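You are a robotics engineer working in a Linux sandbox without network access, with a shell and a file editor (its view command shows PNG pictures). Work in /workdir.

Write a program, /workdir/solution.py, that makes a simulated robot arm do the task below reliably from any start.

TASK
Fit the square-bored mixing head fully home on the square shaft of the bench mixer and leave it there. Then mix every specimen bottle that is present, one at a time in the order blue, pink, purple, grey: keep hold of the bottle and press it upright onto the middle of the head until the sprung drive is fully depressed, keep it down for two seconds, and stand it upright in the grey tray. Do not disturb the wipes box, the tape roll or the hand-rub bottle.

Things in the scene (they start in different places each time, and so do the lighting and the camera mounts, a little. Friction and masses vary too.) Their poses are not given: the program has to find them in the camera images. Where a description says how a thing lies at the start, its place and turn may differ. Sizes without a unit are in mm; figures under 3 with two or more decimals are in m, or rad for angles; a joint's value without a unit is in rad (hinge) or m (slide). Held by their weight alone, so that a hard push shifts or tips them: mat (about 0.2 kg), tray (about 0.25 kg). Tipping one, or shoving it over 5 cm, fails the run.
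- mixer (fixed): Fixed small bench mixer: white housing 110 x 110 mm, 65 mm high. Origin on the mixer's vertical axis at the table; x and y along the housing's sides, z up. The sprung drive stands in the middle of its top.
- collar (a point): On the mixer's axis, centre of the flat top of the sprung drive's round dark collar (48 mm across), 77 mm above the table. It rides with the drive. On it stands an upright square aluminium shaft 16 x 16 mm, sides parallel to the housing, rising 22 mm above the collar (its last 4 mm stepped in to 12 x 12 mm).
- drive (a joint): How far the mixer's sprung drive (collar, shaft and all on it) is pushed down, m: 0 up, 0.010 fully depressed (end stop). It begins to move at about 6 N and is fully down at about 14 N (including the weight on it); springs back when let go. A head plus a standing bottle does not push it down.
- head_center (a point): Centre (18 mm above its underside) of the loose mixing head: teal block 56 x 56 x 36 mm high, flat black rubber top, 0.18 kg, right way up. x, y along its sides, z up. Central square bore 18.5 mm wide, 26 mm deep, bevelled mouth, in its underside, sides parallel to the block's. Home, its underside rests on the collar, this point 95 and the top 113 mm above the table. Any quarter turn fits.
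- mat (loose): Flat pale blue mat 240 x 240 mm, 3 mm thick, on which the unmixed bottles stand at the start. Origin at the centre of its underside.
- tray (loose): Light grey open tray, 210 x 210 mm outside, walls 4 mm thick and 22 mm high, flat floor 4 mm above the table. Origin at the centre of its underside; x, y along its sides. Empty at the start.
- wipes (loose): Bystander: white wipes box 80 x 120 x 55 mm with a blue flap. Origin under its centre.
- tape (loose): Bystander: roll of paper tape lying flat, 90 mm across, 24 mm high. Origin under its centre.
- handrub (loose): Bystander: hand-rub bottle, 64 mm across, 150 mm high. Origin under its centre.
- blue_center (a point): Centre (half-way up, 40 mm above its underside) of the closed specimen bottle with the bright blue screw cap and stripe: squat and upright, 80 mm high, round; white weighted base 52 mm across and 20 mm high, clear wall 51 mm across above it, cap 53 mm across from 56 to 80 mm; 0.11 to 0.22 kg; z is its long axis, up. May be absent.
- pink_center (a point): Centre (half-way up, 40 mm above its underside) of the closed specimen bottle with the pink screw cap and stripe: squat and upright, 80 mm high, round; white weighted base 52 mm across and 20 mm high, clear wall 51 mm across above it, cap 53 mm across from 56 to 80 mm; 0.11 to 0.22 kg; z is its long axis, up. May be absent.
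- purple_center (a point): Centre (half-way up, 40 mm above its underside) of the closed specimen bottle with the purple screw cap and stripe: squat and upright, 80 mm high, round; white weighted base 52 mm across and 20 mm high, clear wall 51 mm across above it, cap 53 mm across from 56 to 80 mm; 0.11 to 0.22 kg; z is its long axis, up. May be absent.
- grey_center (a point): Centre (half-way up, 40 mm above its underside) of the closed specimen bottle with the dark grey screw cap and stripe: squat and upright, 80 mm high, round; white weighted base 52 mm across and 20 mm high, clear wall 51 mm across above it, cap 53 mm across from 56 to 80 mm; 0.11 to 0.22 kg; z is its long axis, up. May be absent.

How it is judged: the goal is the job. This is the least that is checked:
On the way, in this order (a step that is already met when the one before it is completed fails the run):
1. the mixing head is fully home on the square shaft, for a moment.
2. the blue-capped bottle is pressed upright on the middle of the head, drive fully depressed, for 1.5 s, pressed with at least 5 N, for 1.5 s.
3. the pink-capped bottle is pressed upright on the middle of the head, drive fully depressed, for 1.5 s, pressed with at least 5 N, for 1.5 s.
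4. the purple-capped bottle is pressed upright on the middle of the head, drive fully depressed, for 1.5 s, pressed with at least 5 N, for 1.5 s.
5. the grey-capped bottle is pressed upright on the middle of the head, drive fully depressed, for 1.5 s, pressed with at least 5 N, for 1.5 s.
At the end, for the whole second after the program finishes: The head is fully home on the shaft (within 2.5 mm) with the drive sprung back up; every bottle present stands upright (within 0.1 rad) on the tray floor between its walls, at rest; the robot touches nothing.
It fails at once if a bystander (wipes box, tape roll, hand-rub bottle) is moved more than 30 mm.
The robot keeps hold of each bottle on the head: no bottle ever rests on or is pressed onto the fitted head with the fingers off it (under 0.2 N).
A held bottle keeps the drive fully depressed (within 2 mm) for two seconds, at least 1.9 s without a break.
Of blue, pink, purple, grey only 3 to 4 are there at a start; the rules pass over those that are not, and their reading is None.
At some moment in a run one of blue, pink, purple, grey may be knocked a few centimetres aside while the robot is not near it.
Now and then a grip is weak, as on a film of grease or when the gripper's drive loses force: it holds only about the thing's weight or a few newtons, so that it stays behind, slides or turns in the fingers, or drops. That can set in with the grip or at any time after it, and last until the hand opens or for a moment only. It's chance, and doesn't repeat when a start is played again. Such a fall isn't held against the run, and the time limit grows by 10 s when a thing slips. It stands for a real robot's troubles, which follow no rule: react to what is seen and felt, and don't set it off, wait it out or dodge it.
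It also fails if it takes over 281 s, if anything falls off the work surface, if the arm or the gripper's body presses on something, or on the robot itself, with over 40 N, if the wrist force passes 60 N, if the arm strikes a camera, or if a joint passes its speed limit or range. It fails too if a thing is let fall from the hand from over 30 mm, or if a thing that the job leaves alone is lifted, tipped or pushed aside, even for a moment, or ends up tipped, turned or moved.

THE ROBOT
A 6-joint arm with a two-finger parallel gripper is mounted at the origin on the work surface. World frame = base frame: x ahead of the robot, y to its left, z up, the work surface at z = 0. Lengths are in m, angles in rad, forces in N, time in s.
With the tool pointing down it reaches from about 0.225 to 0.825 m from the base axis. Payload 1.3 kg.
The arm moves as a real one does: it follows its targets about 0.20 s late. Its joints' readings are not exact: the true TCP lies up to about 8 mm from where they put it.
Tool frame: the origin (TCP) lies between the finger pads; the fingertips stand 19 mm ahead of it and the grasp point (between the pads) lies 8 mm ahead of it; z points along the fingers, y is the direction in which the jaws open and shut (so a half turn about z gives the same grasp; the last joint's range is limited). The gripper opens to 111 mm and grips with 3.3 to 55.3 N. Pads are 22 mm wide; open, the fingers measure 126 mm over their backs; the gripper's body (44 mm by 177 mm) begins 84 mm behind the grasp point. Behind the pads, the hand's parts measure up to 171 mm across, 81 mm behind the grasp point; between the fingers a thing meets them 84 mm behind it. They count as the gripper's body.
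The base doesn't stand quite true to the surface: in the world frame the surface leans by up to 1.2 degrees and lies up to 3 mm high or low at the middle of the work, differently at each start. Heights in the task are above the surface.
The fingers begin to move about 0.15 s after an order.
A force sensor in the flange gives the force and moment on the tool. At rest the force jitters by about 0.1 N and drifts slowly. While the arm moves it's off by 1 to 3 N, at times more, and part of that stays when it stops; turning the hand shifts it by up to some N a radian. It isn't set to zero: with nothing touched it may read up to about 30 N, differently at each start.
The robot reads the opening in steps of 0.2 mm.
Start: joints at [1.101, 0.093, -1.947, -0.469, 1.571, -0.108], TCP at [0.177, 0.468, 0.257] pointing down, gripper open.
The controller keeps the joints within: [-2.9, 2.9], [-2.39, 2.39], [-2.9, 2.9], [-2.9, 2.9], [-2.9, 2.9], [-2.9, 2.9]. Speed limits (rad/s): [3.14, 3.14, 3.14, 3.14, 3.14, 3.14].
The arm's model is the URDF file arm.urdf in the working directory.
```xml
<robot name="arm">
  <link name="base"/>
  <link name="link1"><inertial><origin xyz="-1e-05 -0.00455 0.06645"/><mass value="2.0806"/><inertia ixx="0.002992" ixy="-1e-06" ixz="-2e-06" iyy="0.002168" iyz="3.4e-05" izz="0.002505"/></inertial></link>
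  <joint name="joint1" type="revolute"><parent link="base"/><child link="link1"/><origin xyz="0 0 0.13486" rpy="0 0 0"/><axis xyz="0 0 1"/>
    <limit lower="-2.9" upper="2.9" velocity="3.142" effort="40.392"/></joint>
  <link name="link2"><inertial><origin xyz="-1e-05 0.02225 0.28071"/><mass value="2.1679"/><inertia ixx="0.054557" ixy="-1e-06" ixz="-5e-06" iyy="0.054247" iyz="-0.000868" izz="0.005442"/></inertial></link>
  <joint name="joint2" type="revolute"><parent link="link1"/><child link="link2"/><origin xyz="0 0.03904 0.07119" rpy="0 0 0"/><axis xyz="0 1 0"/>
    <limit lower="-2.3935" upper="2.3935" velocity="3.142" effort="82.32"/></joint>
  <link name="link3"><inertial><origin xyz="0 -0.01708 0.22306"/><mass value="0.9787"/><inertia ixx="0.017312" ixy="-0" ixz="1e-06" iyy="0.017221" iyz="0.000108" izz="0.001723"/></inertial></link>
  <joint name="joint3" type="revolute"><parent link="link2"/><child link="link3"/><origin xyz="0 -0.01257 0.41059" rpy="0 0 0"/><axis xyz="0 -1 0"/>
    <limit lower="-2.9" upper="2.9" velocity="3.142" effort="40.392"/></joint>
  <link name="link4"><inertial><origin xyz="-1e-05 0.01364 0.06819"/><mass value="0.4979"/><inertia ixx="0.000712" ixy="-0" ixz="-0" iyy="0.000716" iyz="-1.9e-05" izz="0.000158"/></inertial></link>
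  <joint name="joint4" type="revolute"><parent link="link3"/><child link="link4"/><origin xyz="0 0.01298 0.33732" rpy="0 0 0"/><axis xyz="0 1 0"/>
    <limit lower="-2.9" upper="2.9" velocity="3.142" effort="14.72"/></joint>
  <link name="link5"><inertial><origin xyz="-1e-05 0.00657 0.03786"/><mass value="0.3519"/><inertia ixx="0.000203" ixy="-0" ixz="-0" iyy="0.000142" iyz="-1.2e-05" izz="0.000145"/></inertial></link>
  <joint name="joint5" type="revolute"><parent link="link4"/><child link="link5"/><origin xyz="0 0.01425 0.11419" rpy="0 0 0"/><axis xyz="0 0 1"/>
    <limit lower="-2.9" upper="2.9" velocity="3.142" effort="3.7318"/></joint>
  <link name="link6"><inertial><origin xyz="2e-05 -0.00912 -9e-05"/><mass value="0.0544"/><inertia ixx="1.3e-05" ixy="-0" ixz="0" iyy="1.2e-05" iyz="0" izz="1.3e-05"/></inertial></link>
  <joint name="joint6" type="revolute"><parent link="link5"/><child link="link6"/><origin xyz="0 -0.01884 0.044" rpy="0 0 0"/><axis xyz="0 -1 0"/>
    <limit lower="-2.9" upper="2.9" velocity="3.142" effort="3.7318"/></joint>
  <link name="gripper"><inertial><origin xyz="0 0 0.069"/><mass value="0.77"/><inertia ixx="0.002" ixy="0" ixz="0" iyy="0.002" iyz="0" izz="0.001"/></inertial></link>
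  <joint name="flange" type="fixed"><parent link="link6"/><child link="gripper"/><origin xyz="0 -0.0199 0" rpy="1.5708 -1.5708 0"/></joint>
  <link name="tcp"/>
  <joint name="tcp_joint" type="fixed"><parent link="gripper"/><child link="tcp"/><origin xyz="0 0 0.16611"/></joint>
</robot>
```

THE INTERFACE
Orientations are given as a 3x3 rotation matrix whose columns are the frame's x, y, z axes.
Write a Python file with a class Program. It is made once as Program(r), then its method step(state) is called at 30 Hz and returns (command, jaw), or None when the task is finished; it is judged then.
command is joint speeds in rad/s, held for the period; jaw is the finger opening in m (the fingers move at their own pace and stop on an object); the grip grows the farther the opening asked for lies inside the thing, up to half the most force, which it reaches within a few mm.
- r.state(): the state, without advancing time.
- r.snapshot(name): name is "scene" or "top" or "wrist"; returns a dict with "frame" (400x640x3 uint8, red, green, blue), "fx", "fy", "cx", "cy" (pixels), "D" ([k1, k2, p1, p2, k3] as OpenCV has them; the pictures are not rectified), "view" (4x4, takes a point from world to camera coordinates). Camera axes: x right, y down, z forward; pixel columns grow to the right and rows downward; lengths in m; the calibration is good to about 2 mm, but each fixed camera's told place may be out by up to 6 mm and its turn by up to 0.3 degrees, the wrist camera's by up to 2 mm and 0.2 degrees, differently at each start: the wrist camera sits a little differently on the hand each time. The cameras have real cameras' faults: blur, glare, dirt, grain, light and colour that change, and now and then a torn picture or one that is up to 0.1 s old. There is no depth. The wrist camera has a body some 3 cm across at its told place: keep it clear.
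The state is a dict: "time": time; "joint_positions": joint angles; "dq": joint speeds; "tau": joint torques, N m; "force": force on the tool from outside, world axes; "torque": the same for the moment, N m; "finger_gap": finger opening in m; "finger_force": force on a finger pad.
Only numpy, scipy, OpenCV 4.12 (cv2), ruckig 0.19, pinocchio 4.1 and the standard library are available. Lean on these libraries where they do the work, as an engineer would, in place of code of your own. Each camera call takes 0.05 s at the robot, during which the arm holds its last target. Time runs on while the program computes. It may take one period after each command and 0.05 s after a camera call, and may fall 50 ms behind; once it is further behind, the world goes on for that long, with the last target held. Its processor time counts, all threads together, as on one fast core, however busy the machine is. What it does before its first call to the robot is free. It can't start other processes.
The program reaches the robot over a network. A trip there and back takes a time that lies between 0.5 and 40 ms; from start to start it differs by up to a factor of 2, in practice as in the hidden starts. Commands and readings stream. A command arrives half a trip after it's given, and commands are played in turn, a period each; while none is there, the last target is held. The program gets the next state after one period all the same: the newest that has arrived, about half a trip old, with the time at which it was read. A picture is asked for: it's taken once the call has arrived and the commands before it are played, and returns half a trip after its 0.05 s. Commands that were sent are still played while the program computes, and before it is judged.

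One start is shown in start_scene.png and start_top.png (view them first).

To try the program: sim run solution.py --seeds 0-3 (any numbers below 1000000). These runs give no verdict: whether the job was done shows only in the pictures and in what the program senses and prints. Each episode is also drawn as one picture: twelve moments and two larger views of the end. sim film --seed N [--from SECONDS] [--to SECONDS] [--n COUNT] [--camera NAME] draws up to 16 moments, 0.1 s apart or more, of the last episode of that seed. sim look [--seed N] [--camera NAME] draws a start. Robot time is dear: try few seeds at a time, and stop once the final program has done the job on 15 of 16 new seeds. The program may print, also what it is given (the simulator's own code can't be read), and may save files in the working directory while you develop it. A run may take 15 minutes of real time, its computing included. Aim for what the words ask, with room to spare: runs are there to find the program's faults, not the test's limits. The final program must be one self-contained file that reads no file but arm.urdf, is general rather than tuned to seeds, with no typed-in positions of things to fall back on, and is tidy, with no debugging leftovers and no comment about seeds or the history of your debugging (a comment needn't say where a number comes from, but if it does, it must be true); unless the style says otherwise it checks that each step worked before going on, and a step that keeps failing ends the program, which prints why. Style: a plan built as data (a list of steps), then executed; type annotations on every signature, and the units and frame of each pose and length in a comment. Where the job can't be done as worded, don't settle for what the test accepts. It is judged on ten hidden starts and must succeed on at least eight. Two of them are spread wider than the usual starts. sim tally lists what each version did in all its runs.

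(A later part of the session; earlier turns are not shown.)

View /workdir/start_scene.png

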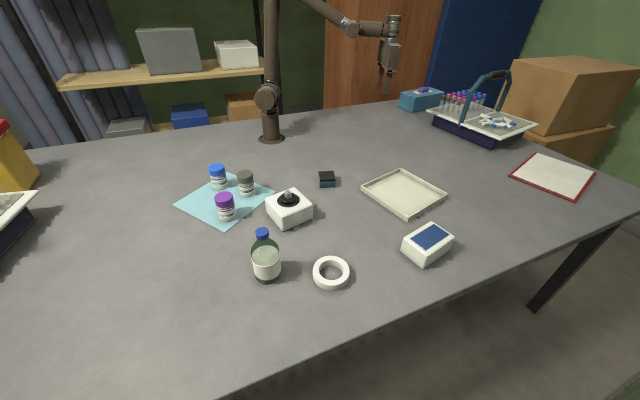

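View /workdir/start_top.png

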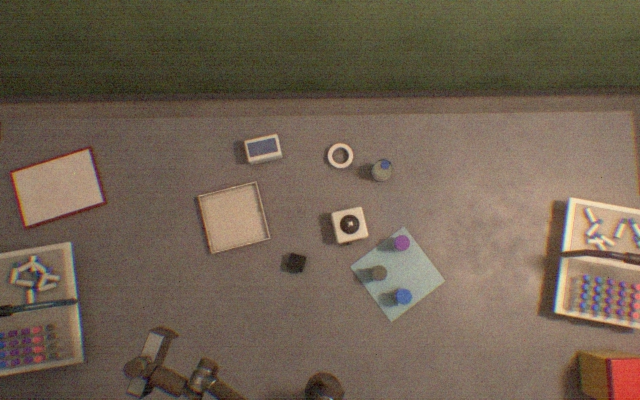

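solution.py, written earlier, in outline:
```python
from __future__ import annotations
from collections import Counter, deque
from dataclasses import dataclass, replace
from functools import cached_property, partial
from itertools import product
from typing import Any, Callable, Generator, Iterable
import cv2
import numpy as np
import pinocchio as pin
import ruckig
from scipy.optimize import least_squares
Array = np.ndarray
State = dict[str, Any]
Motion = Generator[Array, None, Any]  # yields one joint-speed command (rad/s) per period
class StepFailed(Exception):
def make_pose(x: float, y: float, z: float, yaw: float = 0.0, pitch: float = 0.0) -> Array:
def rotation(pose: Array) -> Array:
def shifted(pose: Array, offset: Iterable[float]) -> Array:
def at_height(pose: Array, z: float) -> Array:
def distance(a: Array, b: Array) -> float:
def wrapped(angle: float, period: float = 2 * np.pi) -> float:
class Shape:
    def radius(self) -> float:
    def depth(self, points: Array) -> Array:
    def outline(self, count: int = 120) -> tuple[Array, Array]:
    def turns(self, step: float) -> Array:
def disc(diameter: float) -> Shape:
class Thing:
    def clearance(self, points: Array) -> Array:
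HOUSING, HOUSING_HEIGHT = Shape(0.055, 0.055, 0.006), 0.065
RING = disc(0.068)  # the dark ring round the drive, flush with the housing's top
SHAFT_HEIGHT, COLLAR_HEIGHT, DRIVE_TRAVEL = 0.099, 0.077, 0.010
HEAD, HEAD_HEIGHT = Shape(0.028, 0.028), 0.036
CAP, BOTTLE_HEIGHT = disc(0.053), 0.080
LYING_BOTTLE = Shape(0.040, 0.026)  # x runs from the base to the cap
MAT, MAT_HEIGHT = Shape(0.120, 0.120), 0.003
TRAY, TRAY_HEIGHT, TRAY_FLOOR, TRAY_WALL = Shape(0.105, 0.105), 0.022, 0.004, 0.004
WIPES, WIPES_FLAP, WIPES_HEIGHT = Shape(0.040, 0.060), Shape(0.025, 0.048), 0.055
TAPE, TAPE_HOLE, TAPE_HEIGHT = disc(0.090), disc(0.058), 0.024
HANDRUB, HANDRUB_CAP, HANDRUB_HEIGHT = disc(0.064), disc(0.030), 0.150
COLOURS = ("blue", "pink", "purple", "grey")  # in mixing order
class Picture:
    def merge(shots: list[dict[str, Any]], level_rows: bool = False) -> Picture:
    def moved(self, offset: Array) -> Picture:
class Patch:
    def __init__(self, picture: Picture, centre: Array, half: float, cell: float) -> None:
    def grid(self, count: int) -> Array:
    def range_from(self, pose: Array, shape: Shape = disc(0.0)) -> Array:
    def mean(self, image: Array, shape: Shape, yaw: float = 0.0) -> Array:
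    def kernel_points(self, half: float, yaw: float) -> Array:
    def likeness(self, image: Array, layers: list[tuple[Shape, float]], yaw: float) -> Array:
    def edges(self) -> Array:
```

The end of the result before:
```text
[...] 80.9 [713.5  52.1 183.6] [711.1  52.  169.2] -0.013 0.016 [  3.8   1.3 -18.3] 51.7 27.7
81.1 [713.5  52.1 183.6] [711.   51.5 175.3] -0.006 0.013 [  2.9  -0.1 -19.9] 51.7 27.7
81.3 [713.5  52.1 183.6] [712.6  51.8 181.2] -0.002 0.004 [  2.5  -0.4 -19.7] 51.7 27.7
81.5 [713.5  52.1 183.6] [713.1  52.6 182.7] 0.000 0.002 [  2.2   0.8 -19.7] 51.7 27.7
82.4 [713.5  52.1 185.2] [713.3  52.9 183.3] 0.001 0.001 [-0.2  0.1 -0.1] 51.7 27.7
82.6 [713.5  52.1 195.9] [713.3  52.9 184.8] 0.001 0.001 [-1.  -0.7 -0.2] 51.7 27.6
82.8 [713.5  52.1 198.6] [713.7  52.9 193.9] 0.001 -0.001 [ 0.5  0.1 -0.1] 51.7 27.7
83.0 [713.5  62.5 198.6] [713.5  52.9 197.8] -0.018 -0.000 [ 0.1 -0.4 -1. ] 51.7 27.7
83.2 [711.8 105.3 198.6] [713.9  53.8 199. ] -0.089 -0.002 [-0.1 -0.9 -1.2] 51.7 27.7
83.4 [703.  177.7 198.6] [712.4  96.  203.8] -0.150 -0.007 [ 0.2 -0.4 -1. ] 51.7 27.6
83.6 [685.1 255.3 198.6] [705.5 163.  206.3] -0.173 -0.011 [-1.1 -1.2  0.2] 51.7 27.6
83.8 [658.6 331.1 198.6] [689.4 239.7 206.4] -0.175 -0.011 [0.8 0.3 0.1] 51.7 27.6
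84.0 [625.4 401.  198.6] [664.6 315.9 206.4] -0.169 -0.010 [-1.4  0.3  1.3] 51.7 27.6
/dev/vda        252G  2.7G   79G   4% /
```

```bash
cd /workdir; cat > dev/t5.py <<'E'
import sys; sys.path.insert(0,'.')
from solution import *
import pickle
np.set_printoptions(precision=4,suppress=True,linewidth=200)
states,shots=pickle.load(open('data/salv.pkl','rb'))
G={}
for t,n,p in shots:
    if n=='wrist': G.setdefault(t,[]).append(p)
ts=sorted(G); print(ts)
V=[Picture.merge(G[t]) for t in ts]
for v in V[:3]: print(locate(v,RING,make_pose(.705,.06,.065),.035,(.005,.005,.015,0,0)))
m,e=triangulate_ring(V[:3],make_pose(.705,.06,.065,1.39)); print(m,e)
ims=[]
for t,v in list(zip(ts,V))[3:]:
    v=v.moved(v.frame[:3,:2]@e); hand=min(states,key=lambda s:abs(s[0]['time']-t))[5]
    im=(255*(v.rgb/255)**.6).astype('u1')[...,::-1].copy()
    if 19<t<85 and not 59<t<66:
        sh=HEAD if t<59 else CAP
        p,q=locate(v,sh,shifted(hand,(0,0,.007 if t<59 else .024)),.008,(.003,.003,.003,.02*(t<59),.05),rises=np.arange(-.04,.025,.004))
        print(t,(p[:3]-hand[:3])@rotation(hand)*1e3,p[3:]-hand[3:],q)
        P=p[:3]+sh.outline()[0]@rotation(p)[:,:2].T; W=np.linalg.inv(v.frame)
        uv=cv2.projectPoints(P@W[:3,:3].T+W[:3,3],np.zeros(3),np.zeros(3),v.intrinsics,v.distortion)[0][:,0]
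        for u in uv[::2]: cv2.circle(im,tuple(u.round().astype(int)),1,(0,255,0))
    ims.append(im)
ims=[ims[i] for i in (0,1,2,3,-5,-4,-3,-2,-1)]
cv2.imwrite('m.png',np.vstack([np.hstack(ims[i:i+3]) for i in range(0,9,3)]))
E
python3 dev/t5.py
```

View /workdir/m.png

```text
[7.3917, 11.2333, 12.7, 15.5667, 20.275, 21.7583, 24.8083, 29.4083, 31.1083, 36.325, 37.95, 43.2083, 44.325, 49.4, 50.525, 57.1167, 60.4, 63.675, 68.5417, 69.9417, 73.375, 81.6333, 86.3583]
(array([0.7131, 0.0492, 0.0687, 0.    , 0.    ]), np.float64(1.0))
(array([ 0.7183,  0.0535,  0.0682,  0.    , -0.    ]), np.float64(1.0))
(array([ 0.7188,  0.0535,  0.0692,  0.    , -0.    ]), np.float64(1.0))
[0.7155 0.0516 0.0721 1.3668 0.    ] [ 0.0024 -0.001 ]
20.275 [ 3.952  -3.5422 16.2736] [-0.0012 -0.0664] 0.9
21.7583 [-1.8006  0.1466  6.9853] [ 0.0048 -0.0317] 0.9083333333333333
24.8083 [ 3.7009 -3.4496 15.0848] [ 0.0011 -0.0367] 0.7166666666666667
29.4083 [ 5.9036 -4.8847 20.9338] [ 0.0005 -0.1143] 0.7916666666666666
31.1083 [ 5.2823 -5.2288 18.8894] [ 0.0053 -0.0862] 0.7166666666666667
36.325 [ 4.8201 -5.0804 18.3102] [ 0.004  -0.0789] 0.7083333333333334
37.95 [ 6.2328 -4.957  21.5862] [ 0.0101 -0.1237] 0.7333333333333333
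43.2083 [ 4.813  -5.4656 21.9486] [-0.0003  0.021 ] 0.7916666666666666
44.325 [ 4.6856 -5.4978 21.7015] [-0.0018  0.0244] 0.8166666666666667
49.4 [ 4.8602 -5.4726 22.0807] [0.     0.0183] 0.8083333333333333
50.525 [ 4.8876 -5.4494 22.1101] [-0.0006  0.0191] 0.7916666666666666
57.1167 [ 4.5651 -5.2389 21.339 ] [-0.0034  0.0341] 0.8083333333333333
68.5417 [-1.9896  0.6258 25.9603] [-0.     -0.0511] 0.7166666666666667
69.9417 [-1.6042  0.5684 26.3593] [-0.     -0.0693] 0.7333333333333333
73.375 [-1.1948  0.6113 26.771 ] [-0.     -0.0514] 0.7
81.6333 [-1.6289  0.6381 26.5719] [-0.     -0.0345] 0.7083333333333334
```

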